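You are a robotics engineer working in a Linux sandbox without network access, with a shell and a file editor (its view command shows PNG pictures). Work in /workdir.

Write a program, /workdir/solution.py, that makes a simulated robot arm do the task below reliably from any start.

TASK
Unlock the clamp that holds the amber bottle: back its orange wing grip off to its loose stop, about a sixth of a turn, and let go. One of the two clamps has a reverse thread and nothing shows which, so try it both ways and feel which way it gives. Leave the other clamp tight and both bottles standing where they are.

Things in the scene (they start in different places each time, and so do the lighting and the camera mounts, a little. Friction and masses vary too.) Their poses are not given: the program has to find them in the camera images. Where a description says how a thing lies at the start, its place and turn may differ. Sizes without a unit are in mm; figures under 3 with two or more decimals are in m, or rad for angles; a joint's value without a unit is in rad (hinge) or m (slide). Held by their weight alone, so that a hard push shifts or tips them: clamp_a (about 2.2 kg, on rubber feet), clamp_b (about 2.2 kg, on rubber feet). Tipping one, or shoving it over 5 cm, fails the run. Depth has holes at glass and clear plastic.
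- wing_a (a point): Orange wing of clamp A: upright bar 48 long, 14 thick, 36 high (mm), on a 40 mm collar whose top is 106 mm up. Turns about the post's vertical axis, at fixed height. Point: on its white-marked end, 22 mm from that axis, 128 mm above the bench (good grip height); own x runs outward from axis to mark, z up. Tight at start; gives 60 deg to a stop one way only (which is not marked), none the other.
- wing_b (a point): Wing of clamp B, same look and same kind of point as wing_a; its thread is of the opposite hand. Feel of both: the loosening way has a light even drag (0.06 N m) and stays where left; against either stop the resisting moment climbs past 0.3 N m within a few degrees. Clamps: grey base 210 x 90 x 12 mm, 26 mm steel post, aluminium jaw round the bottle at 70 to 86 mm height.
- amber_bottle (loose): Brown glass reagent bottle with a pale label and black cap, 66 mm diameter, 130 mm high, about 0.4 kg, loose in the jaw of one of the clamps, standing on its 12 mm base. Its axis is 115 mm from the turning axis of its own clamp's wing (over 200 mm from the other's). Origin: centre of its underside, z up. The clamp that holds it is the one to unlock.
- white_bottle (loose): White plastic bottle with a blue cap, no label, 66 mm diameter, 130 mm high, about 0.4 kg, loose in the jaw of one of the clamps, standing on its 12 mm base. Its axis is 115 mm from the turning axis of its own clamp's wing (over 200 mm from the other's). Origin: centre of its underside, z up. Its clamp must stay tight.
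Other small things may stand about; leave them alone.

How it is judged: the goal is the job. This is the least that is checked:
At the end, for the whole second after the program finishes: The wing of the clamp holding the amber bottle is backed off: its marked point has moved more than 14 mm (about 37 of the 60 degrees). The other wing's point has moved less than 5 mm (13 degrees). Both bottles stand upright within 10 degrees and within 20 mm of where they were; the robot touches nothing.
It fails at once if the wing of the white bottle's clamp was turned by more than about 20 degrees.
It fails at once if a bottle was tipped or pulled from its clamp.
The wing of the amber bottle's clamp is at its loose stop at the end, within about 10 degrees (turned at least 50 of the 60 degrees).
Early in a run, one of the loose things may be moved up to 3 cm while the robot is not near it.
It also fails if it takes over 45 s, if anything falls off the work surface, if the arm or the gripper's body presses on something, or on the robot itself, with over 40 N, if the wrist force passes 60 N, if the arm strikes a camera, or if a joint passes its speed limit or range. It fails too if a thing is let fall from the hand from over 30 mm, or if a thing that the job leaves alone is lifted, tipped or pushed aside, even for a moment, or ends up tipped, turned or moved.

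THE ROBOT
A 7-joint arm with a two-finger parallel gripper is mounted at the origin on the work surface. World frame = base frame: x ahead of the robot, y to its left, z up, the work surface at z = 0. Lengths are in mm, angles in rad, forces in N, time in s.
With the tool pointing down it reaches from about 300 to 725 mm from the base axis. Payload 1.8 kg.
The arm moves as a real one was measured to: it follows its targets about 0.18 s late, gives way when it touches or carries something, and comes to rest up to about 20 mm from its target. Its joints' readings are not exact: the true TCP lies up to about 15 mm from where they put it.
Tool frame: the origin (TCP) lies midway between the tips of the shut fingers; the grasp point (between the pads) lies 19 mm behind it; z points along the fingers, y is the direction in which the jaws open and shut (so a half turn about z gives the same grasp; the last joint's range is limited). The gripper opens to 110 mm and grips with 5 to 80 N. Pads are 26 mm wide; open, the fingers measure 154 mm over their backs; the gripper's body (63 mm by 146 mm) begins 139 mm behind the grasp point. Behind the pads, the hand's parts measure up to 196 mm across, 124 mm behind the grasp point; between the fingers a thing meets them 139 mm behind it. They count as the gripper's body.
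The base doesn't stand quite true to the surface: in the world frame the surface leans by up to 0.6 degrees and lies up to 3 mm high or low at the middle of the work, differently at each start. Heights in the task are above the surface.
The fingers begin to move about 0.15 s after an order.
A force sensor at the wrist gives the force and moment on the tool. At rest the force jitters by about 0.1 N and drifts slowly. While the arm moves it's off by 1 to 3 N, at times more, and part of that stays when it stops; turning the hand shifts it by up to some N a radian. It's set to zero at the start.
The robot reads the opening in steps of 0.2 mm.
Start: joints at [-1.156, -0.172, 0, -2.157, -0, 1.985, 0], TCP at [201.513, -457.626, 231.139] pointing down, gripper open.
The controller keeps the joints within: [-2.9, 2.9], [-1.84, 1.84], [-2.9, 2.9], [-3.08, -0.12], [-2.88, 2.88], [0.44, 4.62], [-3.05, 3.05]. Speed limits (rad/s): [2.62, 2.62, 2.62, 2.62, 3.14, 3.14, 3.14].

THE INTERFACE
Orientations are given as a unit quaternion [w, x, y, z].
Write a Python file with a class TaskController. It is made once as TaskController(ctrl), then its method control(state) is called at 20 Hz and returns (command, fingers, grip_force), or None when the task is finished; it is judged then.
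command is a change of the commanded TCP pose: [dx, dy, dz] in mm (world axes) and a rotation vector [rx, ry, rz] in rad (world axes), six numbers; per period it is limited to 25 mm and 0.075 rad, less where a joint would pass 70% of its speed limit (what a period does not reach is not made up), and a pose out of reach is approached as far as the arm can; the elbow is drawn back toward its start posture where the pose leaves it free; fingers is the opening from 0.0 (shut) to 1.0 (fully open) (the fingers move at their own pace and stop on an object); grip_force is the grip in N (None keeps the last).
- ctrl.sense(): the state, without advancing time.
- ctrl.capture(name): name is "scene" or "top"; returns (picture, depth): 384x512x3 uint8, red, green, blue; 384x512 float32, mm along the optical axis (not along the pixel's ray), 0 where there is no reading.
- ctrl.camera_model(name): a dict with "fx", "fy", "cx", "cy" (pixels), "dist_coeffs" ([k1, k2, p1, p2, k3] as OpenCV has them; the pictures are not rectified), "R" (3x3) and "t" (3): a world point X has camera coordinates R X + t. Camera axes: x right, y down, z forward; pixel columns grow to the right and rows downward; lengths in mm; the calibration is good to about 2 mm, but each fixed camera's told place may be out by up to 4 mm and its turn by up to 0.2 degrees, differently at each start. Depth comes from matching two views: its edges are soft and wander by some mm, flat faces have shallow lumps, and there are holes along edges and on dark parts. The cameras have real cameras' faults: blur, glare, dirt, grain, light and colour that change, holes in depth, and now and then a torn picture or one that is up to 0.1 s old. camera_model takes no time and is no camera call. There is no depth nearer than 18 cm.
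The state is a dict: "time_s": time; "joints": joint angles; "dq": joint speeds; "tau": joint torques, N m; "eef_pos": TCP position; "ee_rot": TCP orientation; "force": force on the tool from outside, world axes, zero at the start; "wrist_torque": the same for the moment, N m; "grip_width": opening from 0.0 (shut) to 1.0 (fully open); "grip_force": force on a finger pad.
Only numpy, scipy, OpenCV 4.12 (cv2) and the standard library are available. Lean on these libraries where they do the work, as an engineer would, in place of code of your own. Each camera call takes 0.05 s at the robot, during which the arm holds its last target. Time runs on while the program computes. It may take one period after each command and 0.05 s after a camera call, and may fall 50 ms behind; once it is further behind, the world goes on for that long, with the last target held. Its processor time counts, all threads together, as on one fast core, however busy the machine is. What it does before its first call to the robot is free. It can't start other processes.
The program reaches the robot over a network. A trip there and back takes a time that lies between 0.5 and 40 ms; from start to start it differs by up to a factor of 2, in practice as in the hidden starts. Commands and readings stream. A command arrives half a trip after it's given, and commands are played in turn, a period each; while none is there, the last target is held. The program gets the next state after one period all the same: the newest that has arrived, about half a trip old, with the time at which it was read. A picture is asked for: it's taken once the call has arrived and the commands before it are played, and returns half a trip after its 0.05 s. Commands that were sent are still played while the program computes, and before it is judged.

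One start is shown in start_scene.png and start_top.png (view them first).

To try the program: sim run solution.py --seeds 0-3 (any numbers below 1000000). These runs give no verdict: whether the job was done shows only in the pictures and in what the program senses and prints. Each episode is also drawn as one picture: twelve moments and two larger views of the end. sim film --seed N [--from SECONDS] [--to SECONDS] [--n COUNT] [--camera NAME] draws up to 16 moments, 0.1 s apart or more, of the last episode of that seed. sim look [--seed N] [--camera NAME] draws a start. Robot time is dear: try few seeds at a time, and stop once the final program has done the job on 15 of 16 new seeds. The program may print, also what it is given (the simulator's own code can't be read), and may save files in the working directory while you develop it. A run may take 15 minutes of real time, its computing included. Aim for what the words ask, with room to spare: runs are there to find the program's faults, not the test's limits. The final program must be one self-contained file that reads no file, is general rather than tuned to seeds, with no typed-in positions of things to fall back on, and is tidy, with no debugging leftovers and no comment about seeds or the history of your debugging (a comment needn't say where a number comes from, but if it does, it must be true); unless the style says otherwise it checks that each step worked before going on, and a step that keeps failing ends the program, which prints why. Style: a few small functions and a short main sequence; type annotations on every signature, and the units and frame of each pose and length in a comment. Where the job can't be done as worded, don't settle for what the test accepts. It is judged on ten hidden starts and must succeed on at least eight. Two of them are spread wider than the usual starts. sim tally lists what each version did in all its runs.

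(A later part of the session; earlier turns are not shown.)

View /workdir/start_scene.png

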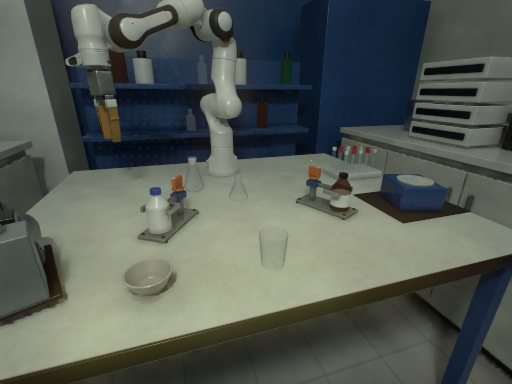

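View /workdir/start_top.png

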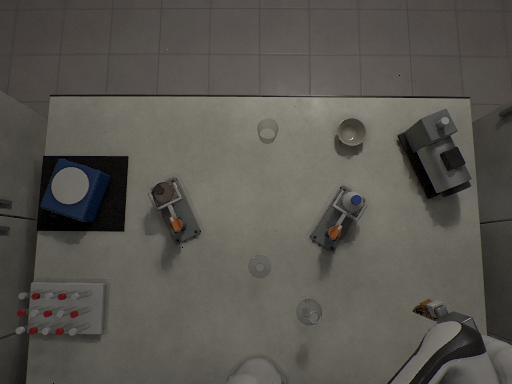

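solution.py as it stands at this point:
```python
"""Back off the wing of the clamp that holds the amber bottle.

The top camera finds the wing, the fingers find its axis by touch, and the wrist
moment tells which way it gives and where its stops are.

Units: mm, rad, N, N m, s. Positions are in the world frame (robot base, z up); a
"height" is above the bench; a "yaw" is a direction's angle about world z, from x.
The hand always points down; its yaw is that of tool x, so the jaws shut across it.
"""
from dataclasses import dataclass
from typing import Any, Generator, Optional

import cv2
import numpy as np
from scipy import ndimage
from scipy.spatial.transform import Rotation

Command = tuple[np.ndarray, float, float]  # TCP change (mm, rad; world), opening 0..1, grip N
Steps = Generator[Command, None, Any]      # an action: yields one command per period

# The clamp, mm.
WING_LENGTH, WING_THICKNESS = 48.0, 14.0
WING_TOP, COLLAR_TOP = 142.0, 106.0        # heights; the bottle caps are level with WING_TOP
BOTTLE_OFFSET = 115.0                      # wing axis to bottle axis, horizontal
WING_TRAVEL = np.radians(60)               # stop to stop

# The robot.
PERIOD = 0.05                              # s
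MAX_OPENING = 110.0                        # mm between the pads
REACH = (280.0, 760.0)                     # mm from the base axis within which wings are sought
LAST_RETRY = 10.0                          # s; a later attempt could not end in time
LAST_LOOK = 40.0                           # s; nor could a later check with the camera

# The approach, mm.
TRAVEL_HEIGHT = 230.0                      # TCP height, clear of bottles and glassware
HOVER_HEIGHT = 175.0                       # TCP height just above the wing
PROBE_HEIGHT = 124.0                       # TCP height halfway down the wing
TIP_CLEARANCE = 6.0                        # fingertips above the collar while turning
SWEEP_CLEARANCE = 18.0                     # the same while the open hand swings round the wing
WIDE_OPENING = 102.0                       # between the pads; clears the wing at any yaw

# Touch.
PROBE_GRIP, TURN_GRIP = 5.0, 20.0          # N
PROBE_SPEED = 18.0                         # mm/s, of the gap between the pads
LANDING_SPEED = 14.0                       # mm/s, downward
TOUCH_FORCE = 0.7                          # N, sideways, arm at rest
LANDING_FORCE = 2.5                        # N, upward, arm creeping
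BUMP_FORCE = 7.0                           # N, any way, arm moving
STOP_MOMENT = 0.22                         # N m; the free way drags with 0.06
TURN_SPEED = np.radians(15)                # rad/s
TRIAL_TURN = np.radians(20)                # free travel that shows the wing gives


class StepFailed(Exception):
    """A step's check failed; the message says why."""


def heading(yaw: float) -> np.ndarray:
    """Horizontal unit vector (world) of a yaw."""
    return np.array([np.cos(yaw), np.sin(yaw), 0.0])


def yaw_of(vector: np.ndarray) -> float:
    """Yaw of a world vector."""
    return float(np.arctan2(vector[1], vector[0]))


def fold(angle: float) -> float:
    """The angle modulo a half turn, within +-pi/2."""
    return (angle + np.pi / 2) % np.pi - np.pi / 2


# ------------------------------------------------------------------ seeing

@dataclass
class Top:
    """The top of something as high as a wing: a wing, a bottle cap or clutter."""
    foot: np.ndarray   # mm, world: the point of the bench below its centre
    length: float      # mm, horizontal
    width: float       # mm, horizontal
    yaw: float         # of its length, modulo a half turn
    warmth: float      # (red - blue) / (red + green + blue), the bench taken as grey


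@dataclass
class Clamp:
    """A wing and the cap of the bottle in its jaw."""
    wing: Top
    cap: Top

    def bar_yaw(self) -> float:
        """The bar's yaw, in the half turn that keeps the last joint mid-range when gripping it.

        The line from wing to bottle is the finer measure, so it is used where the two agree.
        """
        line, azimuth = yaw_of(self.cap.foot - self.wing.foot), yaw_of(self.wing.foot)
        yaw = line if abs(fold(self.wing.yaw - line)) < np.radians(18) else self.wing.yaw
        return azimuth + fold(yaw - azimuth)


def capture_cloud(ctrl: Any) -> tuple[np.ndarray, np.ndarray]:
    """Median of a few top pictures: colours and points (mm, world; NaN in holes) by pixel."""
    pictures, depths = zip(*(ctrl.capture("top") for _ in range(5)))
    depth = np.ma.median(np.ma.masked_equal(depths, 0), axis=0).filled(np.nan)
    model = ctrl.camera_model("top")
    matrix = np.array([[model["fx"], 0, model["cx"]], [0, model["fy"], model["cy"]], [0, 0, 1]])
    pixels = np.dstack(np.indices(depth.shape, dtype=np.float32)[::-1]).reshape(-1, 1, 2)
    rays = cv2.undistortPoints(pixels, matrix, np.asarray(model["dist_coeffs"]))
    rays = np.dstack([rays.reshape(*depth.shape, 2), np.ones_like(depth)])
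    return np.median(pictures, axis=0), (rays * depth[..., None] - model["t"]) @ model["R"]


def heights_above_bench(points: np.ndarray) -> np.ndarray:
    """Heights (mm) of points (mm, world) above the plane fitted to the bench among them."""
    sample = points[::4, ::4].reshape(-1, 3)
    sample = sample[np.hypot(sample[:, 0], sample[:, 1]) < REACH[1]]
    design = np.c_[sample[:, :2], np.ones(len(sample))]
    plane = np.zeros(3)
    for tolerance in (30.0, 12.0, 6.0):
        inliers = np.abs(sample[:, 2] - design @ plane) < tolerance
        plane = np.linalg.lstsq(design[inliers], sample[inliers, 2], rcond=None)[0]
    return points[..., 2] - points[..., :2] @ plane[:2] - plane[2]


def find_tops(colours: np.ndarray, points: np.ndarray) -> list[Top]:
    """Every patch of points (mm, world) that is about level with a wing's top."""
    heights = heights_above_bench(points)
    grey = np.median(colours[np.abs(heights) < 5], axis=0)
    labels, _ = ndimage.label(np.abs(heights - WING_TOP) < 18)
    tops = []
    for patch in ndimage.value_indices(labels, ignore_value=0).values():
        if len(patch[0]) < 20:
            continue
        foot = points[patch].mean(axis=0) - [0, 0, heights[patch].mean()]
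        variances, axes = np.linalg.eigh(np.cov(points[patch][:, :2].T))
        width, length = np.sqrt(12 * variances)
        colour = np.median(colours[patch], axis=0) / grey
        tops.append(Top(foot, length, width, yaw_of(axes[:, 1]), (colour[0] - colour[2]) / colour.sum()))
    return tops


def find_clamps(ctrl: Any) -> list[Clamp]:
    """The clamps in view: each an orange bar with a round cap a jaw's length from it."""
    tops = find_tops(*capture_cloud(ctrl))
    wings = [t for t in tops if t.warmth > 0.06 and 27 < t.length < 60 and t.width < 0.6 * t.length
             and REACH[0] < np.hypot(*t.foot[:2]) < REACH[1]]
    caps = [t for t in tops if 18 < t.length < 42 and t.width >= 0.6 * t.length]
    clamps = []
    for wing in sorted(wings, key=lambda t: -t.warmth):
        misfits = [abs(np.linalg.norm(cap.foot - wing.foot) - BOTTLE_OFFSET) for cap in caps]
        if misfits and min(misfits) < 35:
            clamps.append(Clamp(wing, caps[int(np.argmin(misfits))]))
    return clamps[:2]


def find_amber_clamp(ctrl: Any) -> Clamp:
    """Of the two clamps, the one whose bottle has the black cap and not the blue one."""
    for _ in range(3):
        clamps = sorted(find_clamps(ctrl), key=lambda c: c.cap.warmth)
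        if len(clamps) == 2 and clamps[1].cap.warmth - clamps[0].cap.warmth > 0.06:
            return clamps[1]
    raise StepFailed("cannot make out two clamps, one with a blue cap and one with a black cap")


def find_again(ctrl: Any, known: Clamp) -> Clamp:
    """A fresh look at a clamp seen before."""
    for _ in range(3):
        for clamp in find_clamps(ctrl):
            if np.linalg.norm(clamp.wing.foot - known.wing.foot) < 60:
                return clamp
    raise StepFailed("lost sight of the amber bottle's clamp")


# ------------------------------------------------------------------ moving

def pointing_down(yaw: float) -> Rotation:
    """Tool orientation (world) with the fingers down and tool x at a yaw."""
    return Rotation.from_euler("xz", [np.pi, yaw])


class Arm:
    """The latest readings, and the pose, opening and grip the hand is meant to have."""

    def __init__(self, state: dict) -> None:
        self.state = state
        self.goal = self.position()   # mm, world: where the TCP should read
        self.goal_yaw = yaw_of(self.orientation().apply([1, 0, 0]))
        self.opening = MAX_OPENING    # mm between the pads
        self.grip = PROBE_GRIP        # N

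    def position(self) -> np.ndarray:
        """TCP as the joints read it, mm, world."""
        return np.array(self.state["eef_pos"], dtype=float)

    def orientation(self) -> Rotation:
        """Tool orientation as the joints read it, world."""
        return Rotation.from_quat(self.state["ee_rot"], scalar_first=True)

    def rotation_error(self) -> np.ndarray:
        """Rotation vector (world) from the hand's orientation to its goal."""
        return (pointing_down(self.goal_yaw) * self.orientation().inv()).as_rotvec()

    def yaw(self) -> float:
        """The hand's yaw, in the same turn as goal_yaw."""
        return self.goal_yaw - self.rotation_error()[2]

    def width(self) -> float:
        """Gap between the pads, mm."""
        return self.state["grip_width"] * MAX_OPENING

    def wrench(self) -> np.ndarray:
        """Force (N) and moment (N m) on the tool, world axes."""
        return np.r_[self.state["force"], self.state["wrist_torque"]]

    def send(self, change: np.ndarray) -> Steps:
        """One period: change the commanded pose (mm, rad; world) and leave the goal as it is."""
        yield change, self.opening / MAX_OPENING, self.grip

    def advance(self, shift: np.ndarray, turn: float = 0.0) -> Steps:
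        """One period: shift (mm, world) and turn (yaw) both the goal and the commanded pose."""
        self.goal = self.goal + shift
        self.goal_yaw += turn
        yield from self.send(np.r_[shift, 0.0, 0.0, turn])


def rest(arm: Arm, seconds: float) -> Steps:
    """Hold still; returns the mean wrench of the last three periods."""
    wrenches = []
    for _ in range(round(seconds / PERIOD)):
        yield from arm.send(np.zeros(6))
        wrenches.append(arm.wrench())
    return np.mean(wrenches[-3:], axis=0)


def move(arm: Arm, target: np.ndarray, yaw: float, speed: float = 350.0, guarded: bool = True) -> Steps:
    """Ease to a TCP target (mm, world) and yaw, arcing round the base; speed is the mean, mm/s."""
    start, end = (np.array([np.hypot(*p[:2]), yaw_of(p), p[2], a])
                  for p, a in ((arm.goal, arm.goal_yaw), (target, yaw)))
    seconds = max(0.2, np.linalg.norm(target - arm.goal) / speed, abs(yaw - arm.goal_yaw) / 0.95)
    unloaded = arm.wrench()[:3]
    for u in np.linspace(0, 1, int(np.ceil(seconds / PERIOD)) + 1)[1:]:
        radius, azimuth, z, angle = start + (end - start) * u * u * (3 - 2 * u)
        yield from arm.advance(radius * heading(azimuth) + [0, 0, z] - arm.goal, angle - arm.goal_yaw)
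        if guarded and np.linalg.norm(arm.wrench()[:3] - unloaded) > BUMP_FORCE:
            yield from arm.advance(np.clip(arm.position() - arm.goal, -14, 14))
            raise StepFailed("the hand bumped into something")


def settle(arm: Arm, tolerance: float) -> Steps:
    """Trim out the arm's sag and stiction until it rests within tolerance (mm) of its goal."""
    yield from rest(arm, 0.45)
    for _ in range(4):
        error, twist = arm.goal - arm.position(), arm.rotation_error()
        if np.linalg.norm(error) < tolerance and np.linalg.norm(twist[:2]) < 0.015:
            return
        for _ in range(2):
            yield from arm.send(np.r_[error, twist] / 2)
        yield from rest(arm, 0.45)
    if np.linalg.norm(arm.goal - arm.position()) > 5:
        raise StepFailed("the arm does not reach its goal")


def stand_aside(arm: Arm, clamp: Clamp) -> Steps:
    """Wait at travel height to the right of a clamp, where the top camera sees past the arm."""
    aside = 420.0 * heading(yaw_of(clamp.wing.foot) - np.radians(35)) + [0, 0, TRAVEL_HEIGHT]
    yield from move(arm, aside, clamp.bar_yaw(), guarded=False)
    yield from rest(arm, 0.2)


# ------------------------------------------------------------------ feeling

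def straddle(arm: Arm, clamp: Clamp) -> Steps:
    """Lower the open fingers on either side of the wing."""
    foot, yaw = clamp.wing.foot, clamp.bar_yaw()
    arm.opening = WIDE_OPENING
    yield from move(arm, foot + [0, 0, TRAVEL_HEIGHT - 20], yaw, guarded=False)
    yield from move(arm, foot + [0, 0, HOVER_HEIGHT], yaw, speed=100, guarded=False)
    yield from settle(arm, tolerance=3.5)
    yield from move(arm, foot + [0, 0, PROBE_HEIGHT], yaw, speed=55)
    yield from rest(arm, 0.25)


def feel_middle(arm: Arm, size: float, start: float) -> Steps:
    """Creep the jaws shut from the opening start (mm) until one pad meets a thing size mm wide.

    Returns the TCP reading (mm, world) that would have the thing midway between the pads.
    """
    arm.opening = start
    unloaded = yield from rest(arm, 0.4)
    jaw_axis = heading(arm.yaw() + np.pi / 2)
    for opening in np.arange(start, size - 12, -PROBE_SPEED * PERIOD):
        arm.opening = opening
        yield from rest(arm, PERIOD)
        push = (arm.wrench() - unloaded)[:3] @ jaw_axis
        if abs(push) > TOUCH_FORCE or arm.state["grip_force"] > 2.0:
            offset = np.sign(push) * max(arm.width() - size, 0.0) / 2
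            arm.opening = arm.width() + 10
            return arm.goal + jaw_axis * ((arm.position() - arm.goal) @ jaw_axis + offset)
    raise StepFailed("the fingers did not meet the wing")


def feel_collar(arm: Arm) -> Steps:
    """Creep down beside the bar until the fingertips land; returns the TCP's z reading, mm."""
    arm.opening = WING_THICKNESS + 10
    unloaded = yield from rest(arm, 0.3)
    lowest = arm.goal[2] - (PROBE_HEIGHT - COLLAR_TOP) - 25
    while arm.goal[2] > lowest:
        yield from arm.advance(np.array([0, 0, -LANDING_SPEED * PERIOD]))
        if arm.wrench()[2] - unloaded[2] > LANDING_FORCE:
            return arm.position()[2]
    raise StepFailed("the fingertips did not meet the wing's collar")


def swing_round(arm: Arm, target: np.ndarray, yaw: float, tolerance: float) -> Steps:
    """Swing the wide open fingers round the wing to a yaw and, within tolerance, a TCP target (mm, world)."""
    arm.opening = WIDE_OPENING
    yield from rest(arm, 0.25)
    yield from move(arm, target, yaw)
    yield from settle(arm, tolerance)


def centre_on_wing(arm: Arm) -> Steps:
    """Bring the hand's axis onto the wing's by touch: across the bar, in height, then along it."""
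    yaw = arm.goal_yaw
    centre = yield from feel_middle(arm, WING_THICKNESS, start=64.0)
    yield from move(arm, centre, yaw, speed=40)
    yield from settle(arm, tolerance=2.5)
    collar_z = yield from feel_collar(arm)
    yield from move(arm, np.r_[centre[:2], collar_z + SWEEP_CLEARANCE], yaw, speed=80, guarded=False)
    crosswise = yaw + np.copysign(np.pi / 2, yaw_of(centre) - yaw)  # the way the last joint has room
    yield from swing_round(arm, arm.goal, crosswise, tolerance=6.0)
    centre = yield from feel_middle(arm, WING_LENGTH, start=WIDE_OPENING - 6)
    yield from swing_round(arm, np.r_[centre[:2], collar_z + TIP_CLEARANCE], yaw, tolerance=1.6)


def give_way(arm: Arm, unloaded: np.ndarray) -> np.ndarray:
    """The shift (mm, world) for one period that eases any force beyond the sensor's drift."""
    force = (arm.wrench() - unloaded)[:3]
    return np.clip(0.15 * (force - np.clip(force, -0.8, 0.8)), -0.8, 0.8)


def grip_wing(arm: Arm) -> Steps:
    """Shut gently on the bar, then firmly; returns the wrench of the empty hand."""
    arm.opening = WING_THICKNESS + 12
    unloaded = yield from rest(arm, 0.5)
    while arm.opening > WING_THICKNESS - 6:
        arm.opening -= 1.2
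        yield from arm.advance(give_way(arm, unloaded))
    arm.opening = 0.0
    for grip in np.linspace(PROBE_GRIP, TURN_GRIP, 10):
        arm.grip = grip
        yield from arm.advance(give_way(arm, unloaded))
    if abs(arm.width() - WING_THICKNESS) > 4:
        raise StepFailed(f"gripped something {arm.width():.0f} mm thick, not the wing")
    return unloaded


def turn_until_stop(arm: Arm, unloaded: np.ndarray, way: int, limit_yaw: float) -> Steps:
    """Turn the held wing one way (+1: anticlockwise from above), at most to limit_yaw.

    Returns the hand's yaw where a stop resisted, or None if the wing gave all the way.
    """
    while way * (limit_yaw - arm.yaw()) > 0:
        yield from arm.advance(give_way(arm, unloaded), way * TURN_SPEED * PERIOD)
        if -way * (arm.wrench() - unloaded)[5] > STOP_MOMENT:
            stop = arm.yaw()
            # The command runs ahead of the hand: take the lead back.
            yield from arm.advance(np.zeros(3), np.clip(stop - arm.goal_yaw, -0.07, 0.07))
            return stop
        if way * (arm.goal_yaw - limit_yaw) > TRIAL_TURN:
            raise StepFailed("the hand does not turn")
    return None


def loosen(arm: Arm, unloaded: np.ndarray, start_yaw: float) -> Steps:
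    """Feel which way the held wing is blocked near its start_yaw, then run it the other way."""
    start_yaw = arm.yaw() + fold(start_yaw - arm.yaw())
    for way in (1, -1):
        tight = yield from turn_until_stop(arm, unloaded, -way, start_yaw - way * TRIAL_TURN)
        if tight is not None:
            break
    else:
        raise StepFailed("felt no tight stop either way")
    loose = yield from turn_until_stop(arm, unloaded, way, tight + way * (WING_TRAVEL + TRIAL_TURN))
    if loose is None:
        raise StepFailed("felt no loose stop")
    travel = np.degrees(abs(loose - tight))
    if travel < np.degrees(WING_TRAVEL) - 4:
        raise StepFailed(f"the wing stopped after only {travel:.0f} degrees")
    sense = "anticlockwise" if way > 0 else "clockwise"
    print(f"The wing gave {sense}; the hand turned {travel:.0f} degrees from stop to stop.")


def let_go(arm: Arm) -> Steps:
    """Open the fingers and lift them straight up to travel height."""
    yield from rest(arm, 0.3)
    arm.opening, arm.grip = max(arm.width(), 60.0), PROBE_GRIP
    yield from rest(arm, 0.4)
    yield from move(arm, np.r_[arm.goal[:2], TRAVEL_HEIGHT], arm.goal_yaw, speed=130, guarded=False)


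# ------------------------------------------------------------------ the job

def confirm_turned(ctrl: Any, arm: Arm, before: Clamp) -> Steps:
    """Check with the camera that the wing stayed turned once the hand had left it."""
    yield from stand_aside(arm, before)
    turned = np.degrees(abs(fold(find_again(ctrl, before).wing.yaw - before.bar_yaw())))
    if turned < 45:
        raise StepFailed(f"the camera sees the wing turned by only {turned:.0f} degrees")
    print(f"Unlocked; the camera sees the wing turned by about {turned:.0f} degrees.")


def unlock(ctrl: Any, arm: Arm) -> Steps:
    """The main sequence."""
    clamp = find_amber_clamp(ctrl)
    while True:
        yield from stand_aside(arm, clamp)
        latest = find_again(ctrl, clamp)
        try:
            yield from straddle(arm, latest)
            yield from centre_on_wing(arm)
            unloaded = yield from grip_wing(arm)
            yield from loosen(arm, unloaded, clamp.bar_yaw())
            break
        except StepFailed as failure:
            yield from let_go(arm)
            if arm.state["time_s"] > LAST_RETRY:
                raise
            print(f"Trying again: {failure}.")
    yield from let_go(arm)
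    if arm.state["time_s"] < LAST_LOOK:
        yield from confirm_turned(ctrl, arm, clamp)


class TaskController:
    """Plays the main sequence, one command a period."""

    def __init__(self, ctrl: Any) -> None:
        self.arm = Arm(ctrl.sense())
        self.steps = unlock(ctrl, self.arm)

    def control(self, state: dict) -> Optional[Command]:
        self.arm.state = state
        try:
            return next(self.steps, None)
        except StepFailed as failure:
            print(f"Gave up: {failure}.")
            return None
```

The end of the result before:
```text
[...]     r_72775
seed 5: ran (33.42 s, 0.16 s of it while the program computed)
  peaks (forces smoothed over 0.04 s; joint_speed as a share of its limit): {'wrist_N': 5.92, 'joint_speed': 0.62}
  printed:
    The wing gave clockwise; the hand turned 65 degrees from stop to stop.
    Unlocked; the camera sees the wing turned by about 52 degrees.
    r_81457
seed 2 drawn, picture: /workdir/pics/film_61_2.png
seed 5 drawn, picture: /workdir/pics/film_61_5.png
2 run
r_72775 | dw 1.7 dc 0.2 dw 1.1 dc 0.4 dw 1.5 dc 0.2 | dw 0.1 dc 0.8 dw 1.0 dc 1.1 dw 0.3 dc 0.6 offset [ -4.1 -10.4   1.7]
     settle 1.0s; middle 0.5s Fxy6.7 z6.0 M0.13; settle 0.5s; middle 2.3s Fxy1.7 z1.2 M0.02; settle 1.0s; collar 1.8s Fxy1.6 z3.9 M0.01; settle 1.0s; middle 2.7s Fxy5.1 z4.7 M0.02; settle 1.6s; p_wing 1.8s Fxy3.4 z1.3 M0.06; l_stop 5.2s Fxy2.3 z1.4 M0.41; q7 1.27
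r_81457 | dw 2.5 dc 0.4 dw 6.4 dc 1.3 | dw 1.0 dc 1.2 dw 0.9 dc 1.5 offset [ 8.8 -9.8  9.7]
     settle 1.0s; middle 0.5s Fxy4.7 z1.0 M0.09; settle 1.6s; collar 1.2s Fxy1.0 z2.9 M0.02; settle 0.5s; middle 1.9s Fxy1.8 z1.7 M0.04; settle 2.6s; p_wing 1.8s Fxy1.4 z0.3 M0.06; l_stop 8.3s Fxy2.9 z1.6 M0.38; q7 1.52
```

```bash
cd /workdir; python3 - <<'E'
s=open('solution.py').read()
def rep(a,b):
    global s
    assert s.count(a)==1,a
    s=s.replace(a,b)
rep('''WIDE_OPENING = 102.0                       # between the pads; clears the wing at any yaw
''','''STRADDLE_OPENING = 68.0                    # between the pads; clears the bar's thickness
WIDE_OPENING = 98.0                        # between the pads; clears the bar at any yaw
''')
rep('''    arm.opening = WIDE_OPENING
    yield from move(arm, foot''','''    arm.opening = STRADDLE_OPENING
    yield from move(arm, foot''')
rep("size: float, start: float)","size: float)")
rep("Creep the jaws shut from the opening start (mm) until","Creep the jaws shut until")
rep('''    arm.opening = start
    unloaded = yield from rest(arm, 0.4)''','''    unloaded = yield from rest(arm, 0.2)''')
rep("np.arange(start,","np.arange(arm.opening,")
rep(", start=64.0","")
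rep(", start=WIDE_OPENING - 6","")
rep('''speed=55)
    yield from rest(arm, 0.25)''','''speed=55)
    yield from rest(arm, 0.4)''')
rep('''    arm.opening = WING_THICKNESS + 12
''','''    arm.opening = WING_THICKNESS + 14
''')
rep('''# The clamp, mm.''','''# The clamp; lengths in mm.''')
open('solution.py','w').write(s)
E
cat solution.py; sim run solution.py --seeds 200-203
```

```text
"""Back off the wing of the clamp that holds the amber bottle.

The top camera finds the wing, the fingers find its axis by touch, and the wrist
moment tells which way it gives and where its stops are.

Units: mm, rad, N, N m, s. Positions are in the world frame (robot base, z up); a
"height" is above the bench; a "yaw" is a direction's angle about world z, from x.
The hand always points down; its yaw is that of tool x, so the jaws shut across it.
"""
from dataclasses import dataclass
from typing import Any, Generator, Optional

import cv2
import numpy as np
from scipy import ndimage
from scipy.spatial.transform import Rotation

Command = tuple[np.ndarray, float, float]  # TCP change (mm, rad; world), opening 0..1, grip N
Steps = Generator[Command, None, Any]      # an action: yields one command per period

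# The clamp; lengths in mm.
WING_LENGTH, WING_THICKNESS = 48.0, 14.0
WING_TOP, COLLAR_TOP = 142.0, 106.0        # heights; the bottle caps are level with WING_TOP
BOTTLE_OFFSET = 115.0                      # wing axis to bottle axis, horizontal
WING_TRAVEL = np.radians(60)               # stop to stop

# The robot.
PERIOD = 0.05                              # s
MAX_OPENING = 110.0                        # mm between the pads
REACH = (280.0, 760.0)                     # mm from the base axis within which wings are sought
LAST_RETRY = 10.0                          # s; a later attempt could not end in time
LAST_LOOK = 40.0                           # s; nor could a later check with the camera

# The approach, mm.
TRAVEL_HEIGHT = 230.0                      # TCP height, clear of bottles and glassware
HOVER_HEIGHT = 175.0                       # TCP height just above the wing
PROBE_HEIGHT = 124.0                       # TCP height halfway down the wing
TIP_CLEARANCE = 6.0                        # fingertips above the collar while turning
SWEEP_CLEARANCE = 18.0                     # the same while the open hand swings round the wing
STRADDLE_OPENING = 68.0                    # between the pads; clears the bar's thickness
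WIDE_OPENING = 98.0                        # between the pads; clears the bar at any yaw

# Touch.
PROBE_GRIP, TURN_GRIP = 5.0, 20.0          # N
PROBE_SPEED = 18.0                         # mm/s, of the gap between the pads
LANDING_SPEED = 14.0                       # mm/s, downward
TOUCH_FORCE = 0.7                          # N, sideways, arm at rest
LANDING_FORCE = 2.5                        # N, upward, arm creeping
BUMP_FORCE = 7.0                           # N, any way, arm moving
STOP_MOMENT = 0.22                         # N m; the free way drags with 0.06
TURN_SPEED = np.radians(15)                # rad/s
TRIAL_TURN = np.radians(20)                # free travel that shows the wing gives


class StepFailed(Exception):
    """A step's check failed; the message says why."""


def heading(yaw: float) -> np.ndarray:
    """Horizontal unit vector (world) of a yaw."""
    return np.array([np.cos(yaw), np.sin(yaw), 0.0])


def yaw_of(vector: np.ndarray) -> float:
    """Yaw of a world vector."""
    return float(np.arctan2(vector[1], vector[0]))


def fold(angle: float) -> float:
    """The angle modulo a half turn, within +-pi/2."""
    return (angle + np.pi / 2) % np.pi - np.pi / 2


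# ------------------------------------------------------------------ seeing

@dataclass
class Top:
    """The top of something as high as a wing: a wing, a bottle cap or clutter."""
    foot: np.ndarray   # mm, world: the point of the bench below its centre
    length: float      # mm, horizontal
    width: float       # mm, horizontal
    yaw: float         # of its length, modulo a half turn
    warmth: float      # (red - blue) / (red + green + blue), the bench taken as grey


@dataclass
class Clamp:
    """A wing and the cap of the bottle in its jaw."""
    wing: Top
    cap: Top

    def bar_yaw(self) -> float:
        """The bar's yaw, in the half turn that keeps the last joint mid-range when gripping it.

        The line from wing to bottle is the finer measure, so it is used where the two agree.
        """
        line, azimuth = yaw_of(self.cap.foot - self.wing.foot), yaw_of(self.wing.foot)
        yaw = line if abs(fold(self.wing.yaw - line)) < np.radians(18) else self.wing.yaw
        return azimuth + fold(yaw - azimuth)


def capture_cloud(ctrl: Any) -> tuple[np.ndarray, np.ndarray]:
    """Median of a few top pictures: colours and points (mm, world; NaN in holes) by pixel."""
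    pictures, depths = zip(*(ctrl.capture("top") for _ in range(5)))
    depth = np.ma.median(np.ma.masked_equal(depths, 0), axis=0).filled(np.nan)
    model = ctrl.camera_model("top")
    matrix = np.array([[model["fx"], 0, model["cx"]], [0, model["fy"], model["cy"]], [0, 0, 1]])
    pixels = np.dstack(np.indices(depth.shape, dtype=np.float32)[::-1]).reshape(-1, 1, 2)
    rays = cv2.undistortPoints(pixels, matrix, np.asarray(model["dist_coeffs"]))
    rays = np.dstack([rays.reshape(*depth.shape, 2), np.ones_like(depth)])
    return np.median(pictures, axis=0), (rays * depth[..., None] - model["t"]) @ model["R"]


def heights_above_bench(points: np.ndarray) -> np.ndarray:
    """Heights (mm) of points (mm, world) above the plane fitted to the bench among them."""
    sample = points[::4, ::4].reshape(-1, 3)
    sample = sample[np.hypot(sample[:, 0], sample[:, 1]) < REACH[1]]
    design = np.c_[sample[:, :2], np.ones(len(sample))]
    plane = np.zeros(3)
    for tolerance in (30.0, 12.0, 6.0):
        inliers = np.abs(sample[:, 2] - design @ plane) < tolerance
        plane = np.linalg.lstsq(design[inliers], sample[inliers, 2], rcond=None)[0]
    return points[..., 2] - points[..., :2] @ plane[:2] - plane[2]


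def find_tops(colours: np.ndarray, points: np.ndarray) -> list[Top]:
    """Every patch of points (mm, world) that is about level with a wing's top."""
    heights = heights_above_bench(points)
    grey = np.median(colours[np.abs(heights) < 5], axis=0)
    labels, _ = ndimage.label(np.abs(heights - WING_TOP) < 18)
    tops = []
    for patch in ndimage.value_indices(labels, ignore_value=0).values():
        if len(patch[0]) < 20:
            continue
        foot = points[patch].mean(axis=0) - [0, 0, heights[patch].mean()]
        variances, axes = np.linalg.eigh(np.cov(points[patch][:, :2].T))
        width, length = np.sqrt(12 * variances)
        colour = np.median(colours[patch], axis=0) / grey
        tops.append(Top(foot, length, width, yaw_of(axes[:, 1]), (colour[0] - colour[2]) / colour.sum()))
    return tops


def find_clamps(ctrl: Any) -> list[Clamp]:
    """The clamps in view: each an orange bar with a round cap a jaw's length from it."""
    tops = find_tops(*capture_cloud(ctrl))
    wings = [t for t in tops if t.warmth > 0.06 and 27 < t.length < 60 and t.width < 0.6 * t.length
             and REACH[0] < np.hypot(*t.foot[:2]) < REACH[1]]
    caps = [t for t in tops if 18 < t.length < 42 and t.width >= 0.6 * t.length]
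    clamps = []
    for wing in sorted(wings, key=lambda t: -t.warmth):
        misfits = [abs(np.linalg.norm(cap.foot - wing.foot) - BOTTLE_OFFSET) for cap in caps]
        if misfits and min(misfits) < 35:
            clamps.append(Clamp(wing, caps[int(np.argmin(misfits))]))
    return clamps[:2]


def find_amber_clamp(ctrl: Any) -> Clamp:
    """Of the two clamps, the one whose bottle has the black cap and not the blue one."""
    for _ in range(3):
        clamps = sorted(find_clamps(ctrl), key=lambda c: c.cap.warmth)
        if len(clamps) == 2 and clamps[1].cap.warmth - clamps[0].cap.warmth > 0.06:
            return clamps[1]
    raise StepFailed("cannot make out two clamps, one with a blue cap and one with a black cap")


def find_again(ctrl: Any, known: Clamp) -> Clamp:
    """A fresh look at a clamp seen before."""
    for _ in range(3):
        for clamp in find_clamps(ctrl):
            if np.linalg.norm(clamp.wing.foot - known.wing.foot) < 60:
                return clamp
    raise StepFailed("lost sight of the amber bottle's clamp")


# ------------------------------------------------------------------ moving

def pointing_down(yaw: float) -> Rotation:
    """Tool orientation (world) with the fingers down and tool x at a yaw."""
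    return Rotation.from_euler("xz", [np.pi, yaw])


class Arm:
    """The latest readings, and the pose, opening and grip the hand is meant to have."""

    def __init__(self, state: dict) -> None:
        self.state = state
        self.goal = self.position()   # mm, world: where the TCP should read
        self.goal_yaw = yaw_of(self.orientation().apply([1, 0, 0]))
        self.opening = MAX_OPENING    # mm between the pads
        self.grip = PROBE_GRIP        # N

    def position(self) -> np.ndarray:
        """TCP as the joints read it, mm, world."""
        return np.array(self.state["eef_pos"], dtype=float)

    def orientation(self) -> Rotation:
        """Tool orientation as the joints read it, world."""
        return Rotation.from_quat(self.state["ee_rot"], scalar_first=True)

    def rotation_error(self) -> np.ndarray:
        """Rotation vector (world) from the hand's orientation to its goal."""
        return (pointing_down(self.goal_yaw) * self.orientation().inv()).as_rotvec()

    def yaw(self) -> float:
        """The hand's yaw, in the same turn as goal_yaw."""
        return self.goal_yaw - self.rotation_error()[2]

    def width(self) -> float:
        """Gap between the pads, mm."""
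        return self.state["grip_width"] * MAX_OPENING

    def wrench(self) -> np.ndarray:
        """Force (N) and moment (N m) on the tool, world axes."""
        return np.r_[self.state["force"], self.state["wrist_torque"]]

    def send(self, change: np.ndarray) -> Steps:
        """One period: change the commanded pose (mm, rad; world) and leave the goal as it is."""
        yield change, self.opening / MAX_OPENING, self.grip

    def advance(self, shift: np.ndarray, turn: float = 0.0) -> Steps:
        """One period: shift (mm, world) and turn (yaw) both the goal and the commanded pose."""
        self.goal = self.goal + shift
        self.goal_yaw += turn
        yield from self.send(np.r_[shift, 0.0, 0.0, turn])


def rest(arm: Arm, seconds: float) -> Steps:
    """Hold still; returns the mean wrench of the last three periods."""
    wrenches = []
    for _ in range(round(seconds / PERIOD)):
        yield from arm.send(np.zeros(6))
        wrenches.append(arm.wrench())
    return np.mean(wrenches[-3:], axis=0)


def move(arm: Arm, target: np.ndarray, yaw: float, speed: float = 350.0, guarded: bool = True) -> Steps:
    """Ease to a TCP target (mm, world) and yaw, arcing round the base; speed is the mean, mm/s."""
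    start, end = (np.array([np.hypot(*p[:2]), yaw_of(p), p[2], a])
                  for p, a in ((arm.goal, arm.goal_yaw), (target, yaw)))
    seconds = max(0.2, np.linalg.norm(target - arm.goal) / speed, abs(yaw - arm.goal_yaw) / 0.95)
    unloaded = arm.wrench()[:3]
    for u in np.linspace(0, 1, int(np.ceil(seconds / PERIOD)) + 1)[1:]:
        radius, azimuth, z, angle = start + (end - start) * u * u * (3 - 2 * u)
        yield from arm.advance(radius * heading(azimuth) + [0, 0, z] - arm.goal, angle - arm.goal_yaw)
        if guarded and np.linalg.norm(arm.wrench()[:3] - unloaded) > BUMP_FORCE:
            yield from arm.advance(np.clip(arm.position() - arm.goal, -14, 14))
            raise StepFailed("the hand bumped into something")


def settle(arm: Arm, tolerance: float) -> Steps:
    """Trim out the arm's sag and stiction until it rests within tolerance (mm) of its goal."""
    yield from rest(arm, 0.45)
    for _ in range(4):
        error, twist = arm.goal - arm.position(), arm.rotation_error()
        if np.linalg.norm(error) < tolerance and np.linalg.norm(twist[:2]) < 0.015:
            return
        for _ in range(2):
            yield from arm.send(np.r_[error, twist] / 2)
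        yield from rest(arm, 0.45)
    if np.linalg.norm(arm.goal - arm.position()) > 5:
        raise StepFailed("the arm does not reach its goal")


def stand_aside(arm: Arm, clamp: Clamp) -> Steps:
    """Wait at travel height to the right of a clamp, where the top camera sees past the arm."""
    aside = 420.0 * heading(yaw_of(clamp.wing.foot) - np.radians(35)) + [0, 0, TRAVEL_HEIGHT]
    yield from move(arm, aside, clamp.bar_yaw(), guarded=False)
    yield from rest(arm, 0.2)


# ------------------------------------------------------------------ feeling

def straddle(arm: Arm, clamp: Clamp) -> Steps:
    """Lower the open fingers on either side of the wing."""
    foot, yaw = clamp.wing.foot, clamp.bar_yaw()
    arm.opening = STRADDLE_OPENING
    yield from move(arm, foot + [0, 0, TRAVEL_HEIGHT - 20], yaw, guarded=False)
    yield from move(arm, foot + [0, 0, HOVER_HEIGHT], yaw, speed=100, guarded=False)
    yield from settle(arm, tolerance=3.5)
    yield from move(arm, foot + [0, 0, PROBE_HEIGHT], yaw, speed=55)
    yield from rest(arm, 0.4)


def feel_middle(arm: Arm, size: float) -> Steps:
    """Creep the jaws shut until one pad meets a thing size mm wide.

    Returns the TCP reading (mm, world) that would have the thing midway between the pads.
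    """
    unloaded = yield from rest(arm, 0.2)
    jaw_axis = heading(arm.yaw() + np.pi / 2)
    for opening in np.arange(arm.opening, size - 12, -PROBE_SPEED * PERIOD):
        arm.opening = opening
        yield from rest(arm, PERIOD)
        push = (arm.wrench() - unloaded)[:3] @ jaw_axis
        if abs(push) > TOUCH_FORCE or arm.state["grip_force"] > 2.0:
            offset = np.sign(push) * max(arm.width() - size, 0.0) / 2
            arm.opening = arm.width() + 10
            return arm.goal + jaw_axis * ((arm.position() - arm.goal) @ jaw_axis + offset)
    raise StepFailed("the fingers did not meet the wing")


def feel_collar(arm: Arm) -> Steps:
    """Creep down beside the bar until the fingertips land; returns the TCP's z reading, mm."""
    arm.opening = WING_THICKNESS + 10
    unloaded = yield from rest(arm, 0.3)
    lowest = arm.goal[2] - (PROBE_HEIGHT - COLLAR_TOP) - 25
    while arm.goal[2] > lowest:
        yield from arm.advance(np.array([0, 0, -LANDING_SPEED * PERIOD]))
        if arm.wrench()[2] - unloaded[2] > LANDING_FORCE:
            return arm.position()[2]
    raise StepFailed("the fingertips did not meet the wing's collar")


def swing_round(arm: Arm, target: np.ndarray, yaw: float, tolerance: float) -> Steps:
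    """Swing the wide open fingers round the wing to a yaw and, within tolerance, a TCP target (mm, world)."""
    arm.opening = WIDE_OPENING
    yield from rest(arm, 0.25)
    yield from move(arm, target, yaw)
    yield from settle(arm, tolerance)


def centre_on_wing(arm: Arm) -> Steps:
    """Bring the hand's axis onto the wing's by touch: across the bar, in height, then along it."""
    yaw = arm.goal_yaw
    centre = yield from feel_middle(arm, WING_THICKNESS)
    yield from move(arm, centre, yaw, speed=40)
    yield from settle(arm, tolerance=2.5)
    collar_z = yield from feel_collar(arm)
    yield from move(arm, np.r_[centre[:2], collar_z + SWEEP_CLEARANCE], yaw, speed=80, guarded=False)
    crosswise = yaw + np.copysign(np.pi / 2, yaw_of(centre) - yaw)  # the way the last joint has room
    yield from swing_round(arm, arm.goal, crosswise, tolerance=6.0)
    centre = yield from feel_middle(arm, WING_LENGTH)
    yield from swing_round(arm, np.r_[centre[:2], collar_z + TIP_CLEARANCE], yaw, tolerance=1.6)


def give_way(arm: Arm, unloaded: np.ndarray) -> np.ndarray:
    """The shift (mm, world) for one period that eases any force beyond the sensor's drift."""
    force = (arm.wrench() - unloaded)[:3]
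    return np.clip(0.15 * (force - np.clip(force, -0.8, 0.8)), -0.8, 0.8)


def grip_wing(arm: Arm) -> Steps:
    """Shut gently on the bar, then firmly; returns the wrench of the empty hand."""
    arm.opening = WING_THICKNESS + 14
    unloaded = yield from rest(arm, 0.5)
    while arm.opening > WING_THICKNESS - 6:
        arm.opening -= 1.2
        yield from arm.advance(give_way(arm, unloaded))
    arm.opening = 0.0
    for grip in np.linspace(PROBE_GRIP, TURN_GRIP, 10):
        arm.grip = grip
        yield from arm.advance(give_way(arm, unloaded))
    if abs(arm.width() - WING_THICKNESS) > 4:
        raise StepFailed(f"gripped something {arm.width():.0f} mm thick, not the wing")
    return unloaded


def turn_until_stop(arm: Arm, unloaded: np.ndarray, way: int, limit_yaw: float) -> Steps:
    """Turn the held wing one way (+1: anticlockwise from above), at most to limit_yaw.

    Returns the hand's yaw where a stop resisted, or None if the wing gave all the way.
    """
    while way * (limit_yaw - arm.yaw()) > 0:
        yield from arm.advance(give_way(arm, unloaded), way * TURN_SPEED * PERIOD)
        if -way * (arm.wrench() - unloaded)[5] > STOP_MOMENT:
            stop = arm.yaw()
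            # The command runs ahead of the hand: take the lead back.
            yield from arm.advance(np.zeros(3), np.clip(stop - arm.goal_yaw, -0.07, 0.07))
            return stop
        if way * (arm.goal_yaw - limit_yaw) > TRIAL_TURN:
            raise StepFailed("the hand does not turn")
    return None


def loosen(arm: Arm, unloaded: np.ndarray, start_yaw: float) -> Steps:
    """Feel which way the held wing is blocked near its start_yaw, then run it the other way."""
    start_yaw = arm.yaw() + fold(start_yaw - arm.yaw())
    for way in (1, -1):
        tight = yield from turn_until_stop(arm, unloaded, -way, start_yaw - way * TRIAL_TURN)
        if tight is not None:
            break
    else:
        raise StepFailed("felt no tight stop either way")
    loose = yield from turn_until_stop(arm, unloaded, way, tight + way * (WING_TRAVEL + TRIAL_TURN))
    if loose is None:
        raise StepFailed("felt no loose stop")
    travel = np.degrees(abs(loose - tight))
    if travel < np.degrees(WING_TRAVEL) - 4:
        raise StepFailed(f"the wing stopped after only {travel:.0f} degrees")
    sense = "anticlockwise" if way > 0 else "clockwise"
    print(f"The wing gave {sense}; the hand turned {travel:.0f} degrees from stop to stop.")


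def let_go(arm: Arm) -> Steps:
    """Open the fingers and lift them straight up to travel height."""
    yield from rest(arm, 0.3)
    arm.opening, arm.grip = max(arm.width(), 60.0), PROBE_GRIP
    yield from rest(arm, 0.4)
    yield from move(arm, np.r_[arm.goal[:2], TRAVEL_HEIGHT], arm.goal_yaw, speed=130, guarded=False)


# ------------------------------------------------------------------ the job

def confirm_turned(ctrl: Any, arm: Arm, before: Clamp) -> Steps:
    """Check with the camera that the wing stayed turned once the hand had left it."""
    yield from stand_aside(arm, before)
    turned = np.degrees(abs(fold(find_again(ctrl, before).wing.yaw - before.bar_yaw())))
    if turned < 45:
        raise StepFailed(f"the camera sees the wing turned by only {turned:.0f} degrees")
    print(f"Unlocked; the camera sees the wing turned by about {turned:.0f} degrees.")


def unlock(ctrl: Any, arm: Arm) -> Steps:
    """The main sequence."""
    clamp = find_amber_clamp(ctrl)
    while True:
        yield from stand_aside(arm, clamp)
        latest = find_again(ctrl, clamp)
        try:
            yield from straddle(arm, latest)
            yield from centre_on_wing(arm)
            unloaded = yield from grip_wing(arm)
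            yield from loosen(arm, unloaded, clamp.bar_yaw())
            break
        except StepFailed as failure:
            yield from let_go(arm)
            if arm.state["time_s"] > LAST_RETRY:
                raise
            print(f"Trying again: {failure}.")
    yield from let_go(arm)
    if arm.state["time_s"] < LAST_LOOK:
        yield from confirm_turned(ctrl, arm, clamp)


class TaskController:
    """Plays the main sequence, one command a period."""

    def __init__(self, ctrl: Any) -> None:
        self.arm = Arm(ctrl.sense())
        self.steps = unlock(ctrl, self.arm)

    def control(self, state: dict) -> Optional[Command]:
        self.arm.state = state
        try:
            return next(self.steps, None)
        except StepFailed as failure:
            print(f"Gave up: {failure}.")
            return None
seed 200: ran (38.22 s, 0.12 s of it while the program computed)
  peaks (forces smoothed over 0.04 s; joint_speed as a share of its limit): {'wrist_N': 5.63, 'joint_speed': 0.64}
  printed:
    The wing gave clockwise; the hand turned 64 degrees from stop to stop.
    Unlocked; the camera sees the wing turned by about 59 degrees.
seed 201: ran (37.44 s, 0.15 s of it while the program computed)
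  peaks (forces smoothed over 0.04 s; joint_speed as a share of its limit): {'wrist_N': 3.81, 'joint_speed': 0.64}
  printed:
    The wing gave clockwise; the hand turned 65 degrees from stop to stop.
    Unlocked; the camera sees the wing turned by about 62 degrees.
seed 202: ran (34.3 s, 0.17 s of it while the program computed)
  peaks (forces smoothed over 0.04 s; joint_speed as a share of its limit): {'wrist_N': 3.94, 'joint_speed': 0.43}
  printed:
    The wing gave anticlockwise; the hand turned 64 degrees from stop to stop.
    Unlocked; the camera sees the wing turned by about 60 degrees.
seed 203: ran (35.88 s, 0.16 s of it while the program computed)
  peaks (forces smoothed over 0.04 s; joint_speed as a share of its limit): {'wrist_N': 4.38, 'joint_speed': 0.66}
  printed:
    The wing gave clockwise; the hand turned 64 degrees from stop to stop.
    Unlocked; the camera sees the wing turned by about 58 degrees.
seed 200 drawn, picture: /workdir/pics/film_65_200.png
seed 201 drawn, picture: /workdir/pics/film_65_201.png
seed 202 drawn, picture: /workdir/pics/film_65_202.png
seed 203 drawn, picture: /workdir/pics/film_65_203.png
4 run
```

```bash
cd /workdir; sim run solution.py --seeds 204-215 | tee o2.txt | grep -v -e drawn -e printed | sed 's/(forces smoothed.*limit)//'; sim tally; python3 - <<'E'
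import cv2,glob,numpy as np
ims=[]
for s in range(200,216):
    im=cv2.imread(sorted(glob.glob(f'/workdir/pics/film_*_{s}.png'))[-1]); t=im[675+110:675+350,120:480].copy()
    t=cv2.resize(cv2.convertScaleAbs(t,alpha=1.4),None,fx=1.35,fy=1.35,interpolation=2);cv2.putText(t,str(s),(3,16),0,.6,(0,0,255),2);ims.append(t)
cv2.imwrite('/workdir/z1.png',np.vstack([np.hstack(ims[i:i+4]) for i in range(0,16,4)]))
E
```

View /workdir/z1.png

```text
seed 204: ran (37.43 s, 0.17 s of it while the program computed)
  peaks : {'wrist_N': 3.24, 'joint_speed': 0.65}
    The wing gave clockwise; the hand turned 64 degrees from stop to stop.
    Unlocked; the camera sees the wing turned by about 62 degrees.
seed 205: ran (37.36 s, 0.17 s of it while the program computed)
  peaks : {'wrist_N': 4.7, 'joint_speed': 0.62}
    The wing gave clockwise; the hand turned 65 degrees from stop to stop.
    Unlocked; the camera sees the wing turned by about 62 degrees.
seed 206: ran (36.04 s, 0.18 s of it while the program computed)
  peaks : {'wrist_N': 3.43, 'joint_speed': 0.64}
    The wing gave clockwise; the hand turned 64 degrees from stop to stop.
    Unlocked; the camera sees the wing turned by about 60 degrees.
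seed 207: ran (31.47 s, 0.17 s of it while the program computed)
  peaks : {'wrist_N': 6.6, 'joint_speed': 0.44}
    The wing gave anticlockwise; the hand turned 64 degrees from stop to stop.
    Unlocked; the camera sees the wing turned by about 60 degrees.
seed 208: ran (34.18 s, 0.15 s of it while the program computed)
  peaks : {'wrist_N': 3.39, 'joint_speed': 0.43}
    The wing gave anticlockwise; the hand turned 64 degrees from stop to stop.
    Unlocked; the camera sees the wing turned by about 51 degrees.
seed 209: ran (32.49 s, 0.17 s of it while the program computed)
  peaks : {'wrist_N': 3.43, 'joint_speed': 0.43}
    The wing gave anticlockwise; the hand turned 65 degrees from stop to stop.
    Unlocked; the camera sees the wing turned by about 65 degrees.
seed 210: ran (34.49 s, 0.1 s of it while the program computed)
  peaks : {'wrist_N': 4.65, 'joint_speed': 0.43}
    The wing gave anticlockwise; the hand turned 64 degrees from stop to stop.
    Unlocked; the camera sees the wing turned by about 59 degrees.
seed 211: ran (34.75 s, 0.15 s of it while the program computed)
  peaks : {'wrist_N': 5.19, 'joint_speed': 0.43}
    The wing gave anticlockwise; the hand turned 64 degrees from stop to stop.
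    Unlocked; the camera sees the wing turned by about 53 degrees.
seed 212: ran (37.99 s, 0.15 s of it while the program computed)
  peaks : {'wrist_N': 3.6, 'joint_speed': 0.63}
    The wing gave clockwise; the hand turned 65 degrees from stop to stop.
    Unlocked; the camera sees the wing turned by about 62 degrees.
seed 213: ran (37.88 s)
  peaks : {'wrist_N': 4.53, 'joint_speed': 0.62}
    The wing gave clockwise; the hand turned 65 degrees from stop to stop.
    Unlocked; the camera sees the wing turned by about 58 degrees.
seed 214: ran (38.67 s, 0.05 s of it while the program computed)
  peaks : {'wrist_N': 5.3, 'joint_speed': 0.64}
    The wing gave clockwise; the hand turned 64 degrees from stop to stop.
    Unlocked; the camera sees the wing turned by about 48 degrees.
seed 215: ran (38.47 s, 0.15 s of it while the program computed)
  peaks : {'wrist_N': 6.18, 'joint_speed': 0.64}
    The wing gave clockwise; the hand turned 65 degrees from stop to stop.
    Unlocked; the camera sees the wing turned by about 58 degrees.
12 run
version 1, grab.py: 8 runs, on seeds 0-7; peak wrist force 0 N, highest fall 0 mm, largest shift of a thing to be left alone 0 mm
version 2, exp1.py: 2 runs, on seeds 1-2; peak wrist force 2 N, highest fall 0 mm, largest shift of a thing to be left alone 0 mm
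version 3, dev.py: 1 runs, on seeds 2; peak wrist force 6 N, highest fall 0 mm, largest shift of a thing to be left alone 0 mm
version 4, grab.py: 40 runs, on seeds 100-139; peak wrist force 0 N, highest fall 0 mm, largest shift of a thing to be left alone 0 mm
version 5, dev.py: 4 runs, on seeds 1,114,118,137; peak wrist force 8 N, highest fall 0 mm, largest shift of a thing to be left alone 0 mm
version 6, dev.py: 4 runs, on seeds 1,3,126,138; peak wrist force 7 N, highest fall 0 mm, largest shift of a thing to be left alone 0 mm
version 7, fault.py: 2 runs, on seeds 2,5; peak wrist force 11 N, highest fall 0 mm, largest shift of a thing to be left alone 2 mm
version 8, solution.py as it stands: 16 runs, on seeds 200-215; peak wrist force 7 N, highest fall 0 mm, largest shift of a thing to be left alone 0 mm
```

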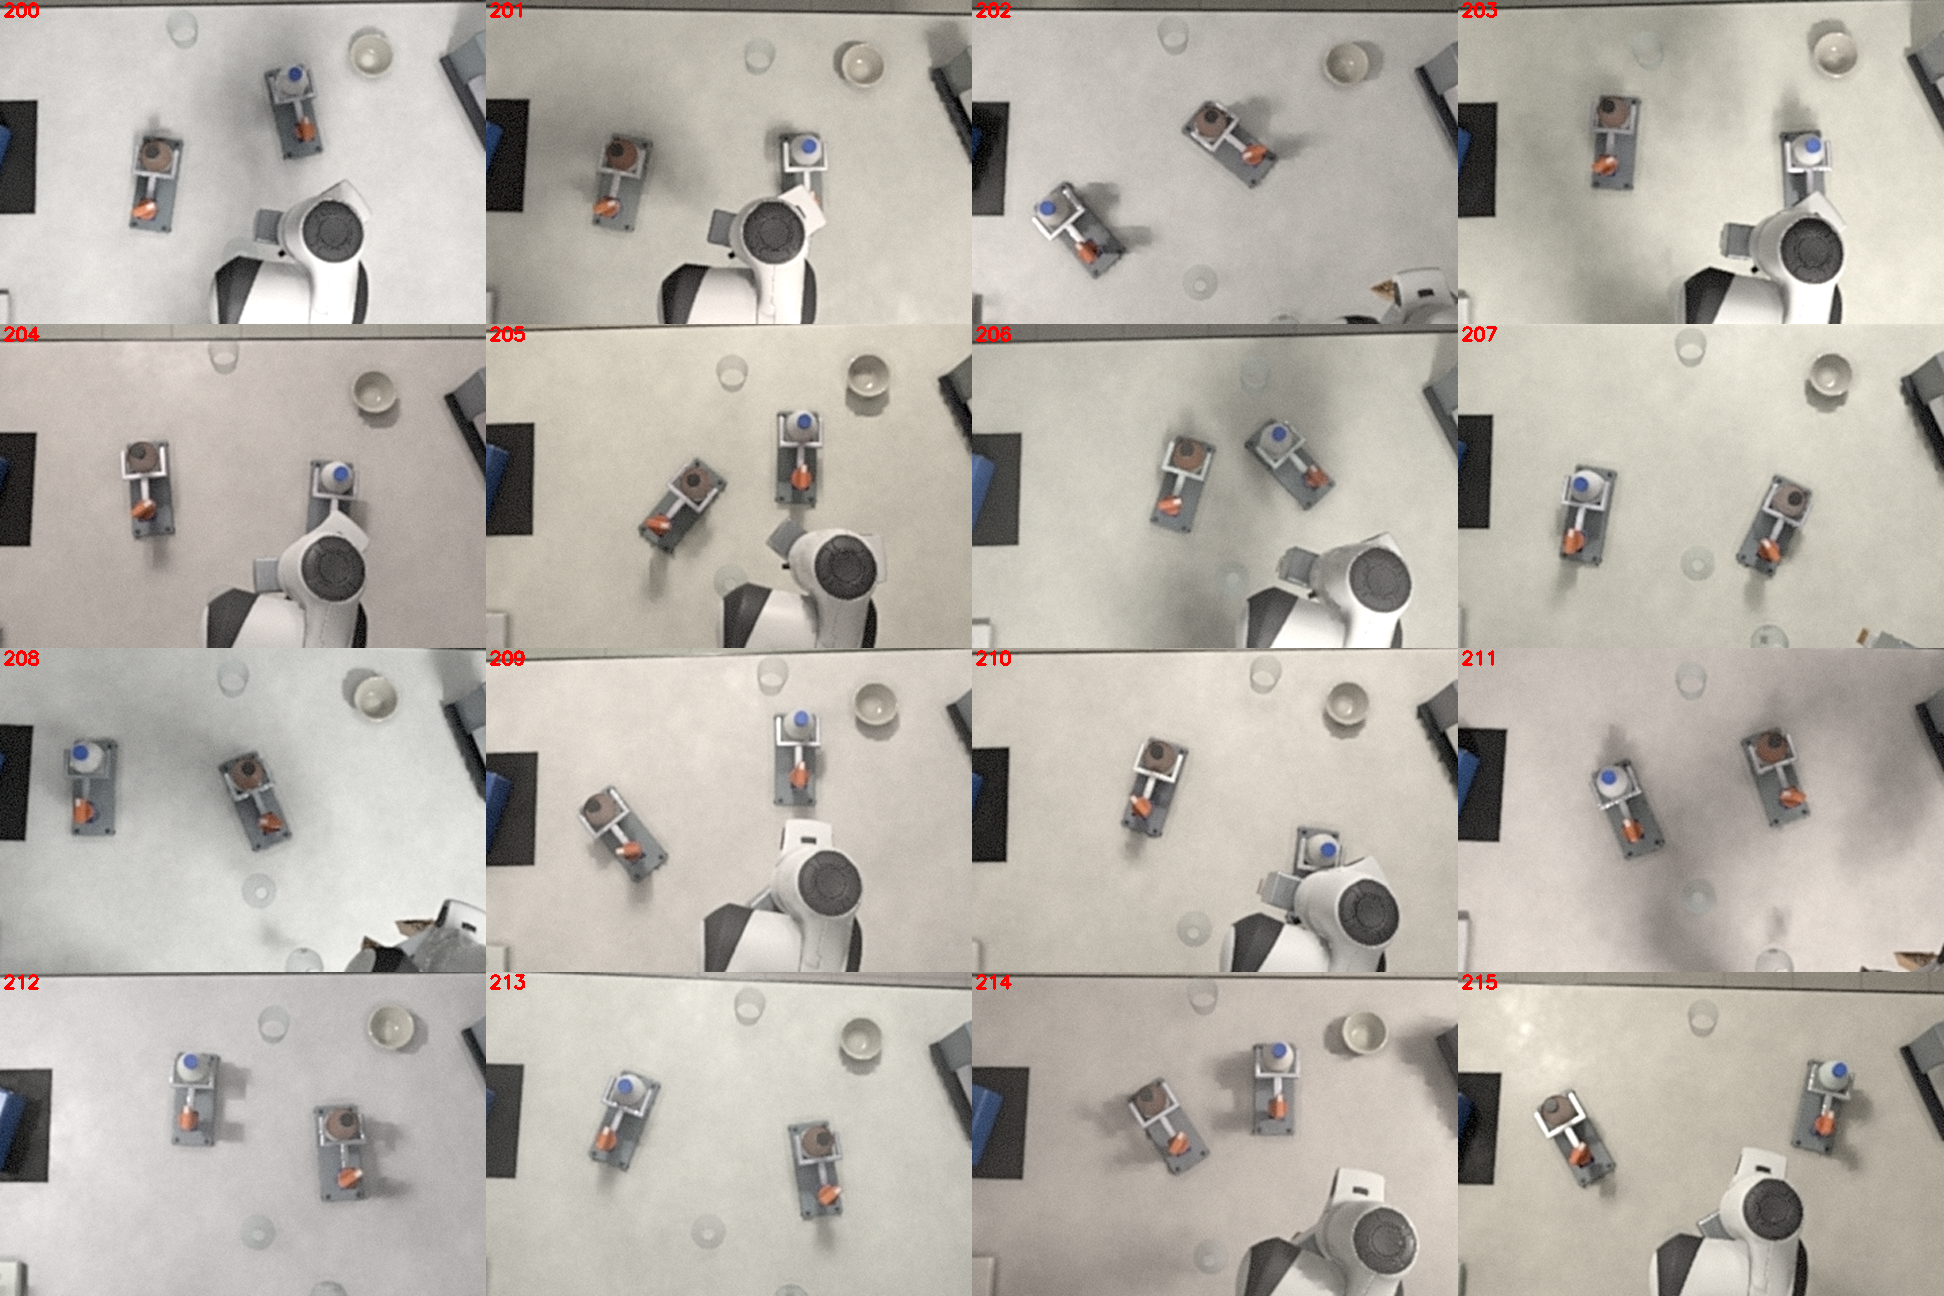

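```bash
cd /workdir; python3 - <<'E'
import cv2,numpy as np
z=cv2.imread('z1.png')
cv2.imwrite('z2.png',np.hstack([cv2.resize(z[y-60:y+60,x-60:x+60],None,fx=6,fy=6,interpolation=cv2.INTER_CUBIC) for x,y in((1168,1122),(257,800))]))
E
rm -f dev.py fault.py exp1.py grab.py
```

View /workdir/z2.png

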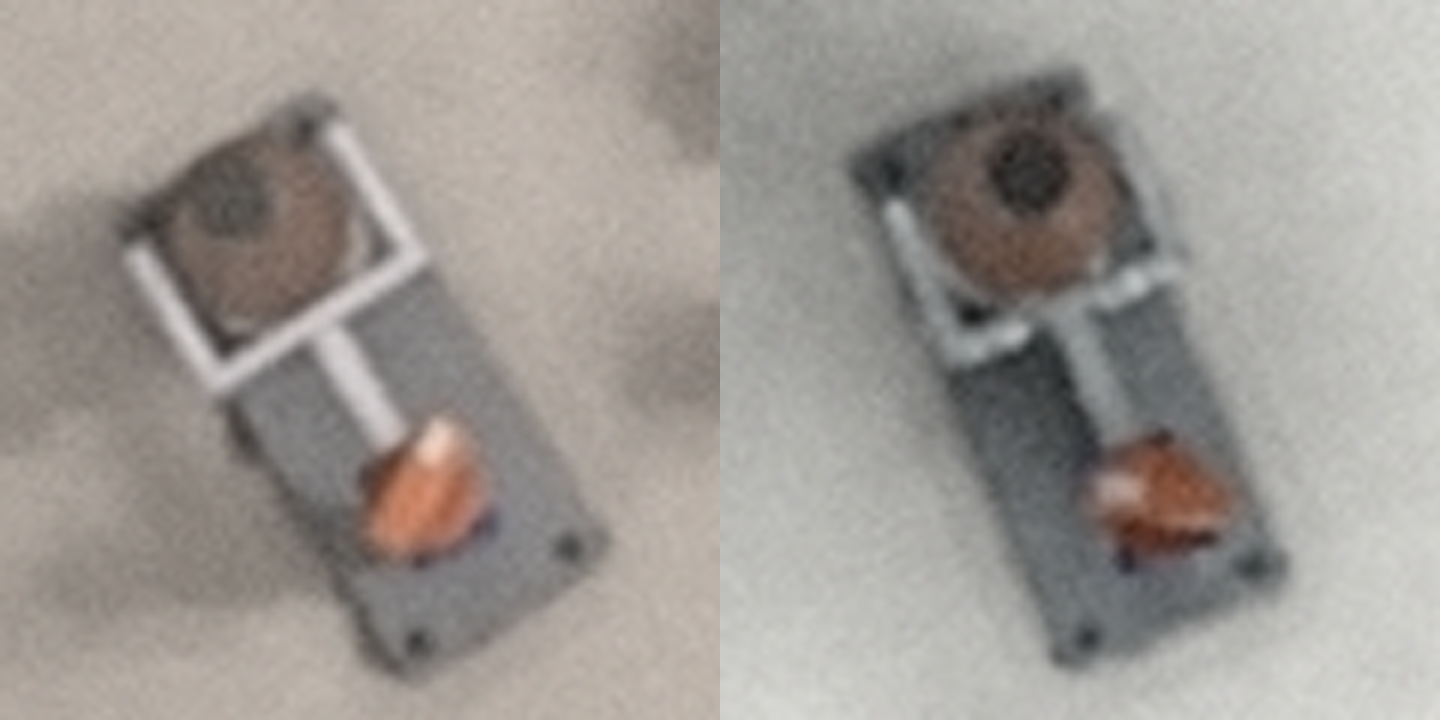

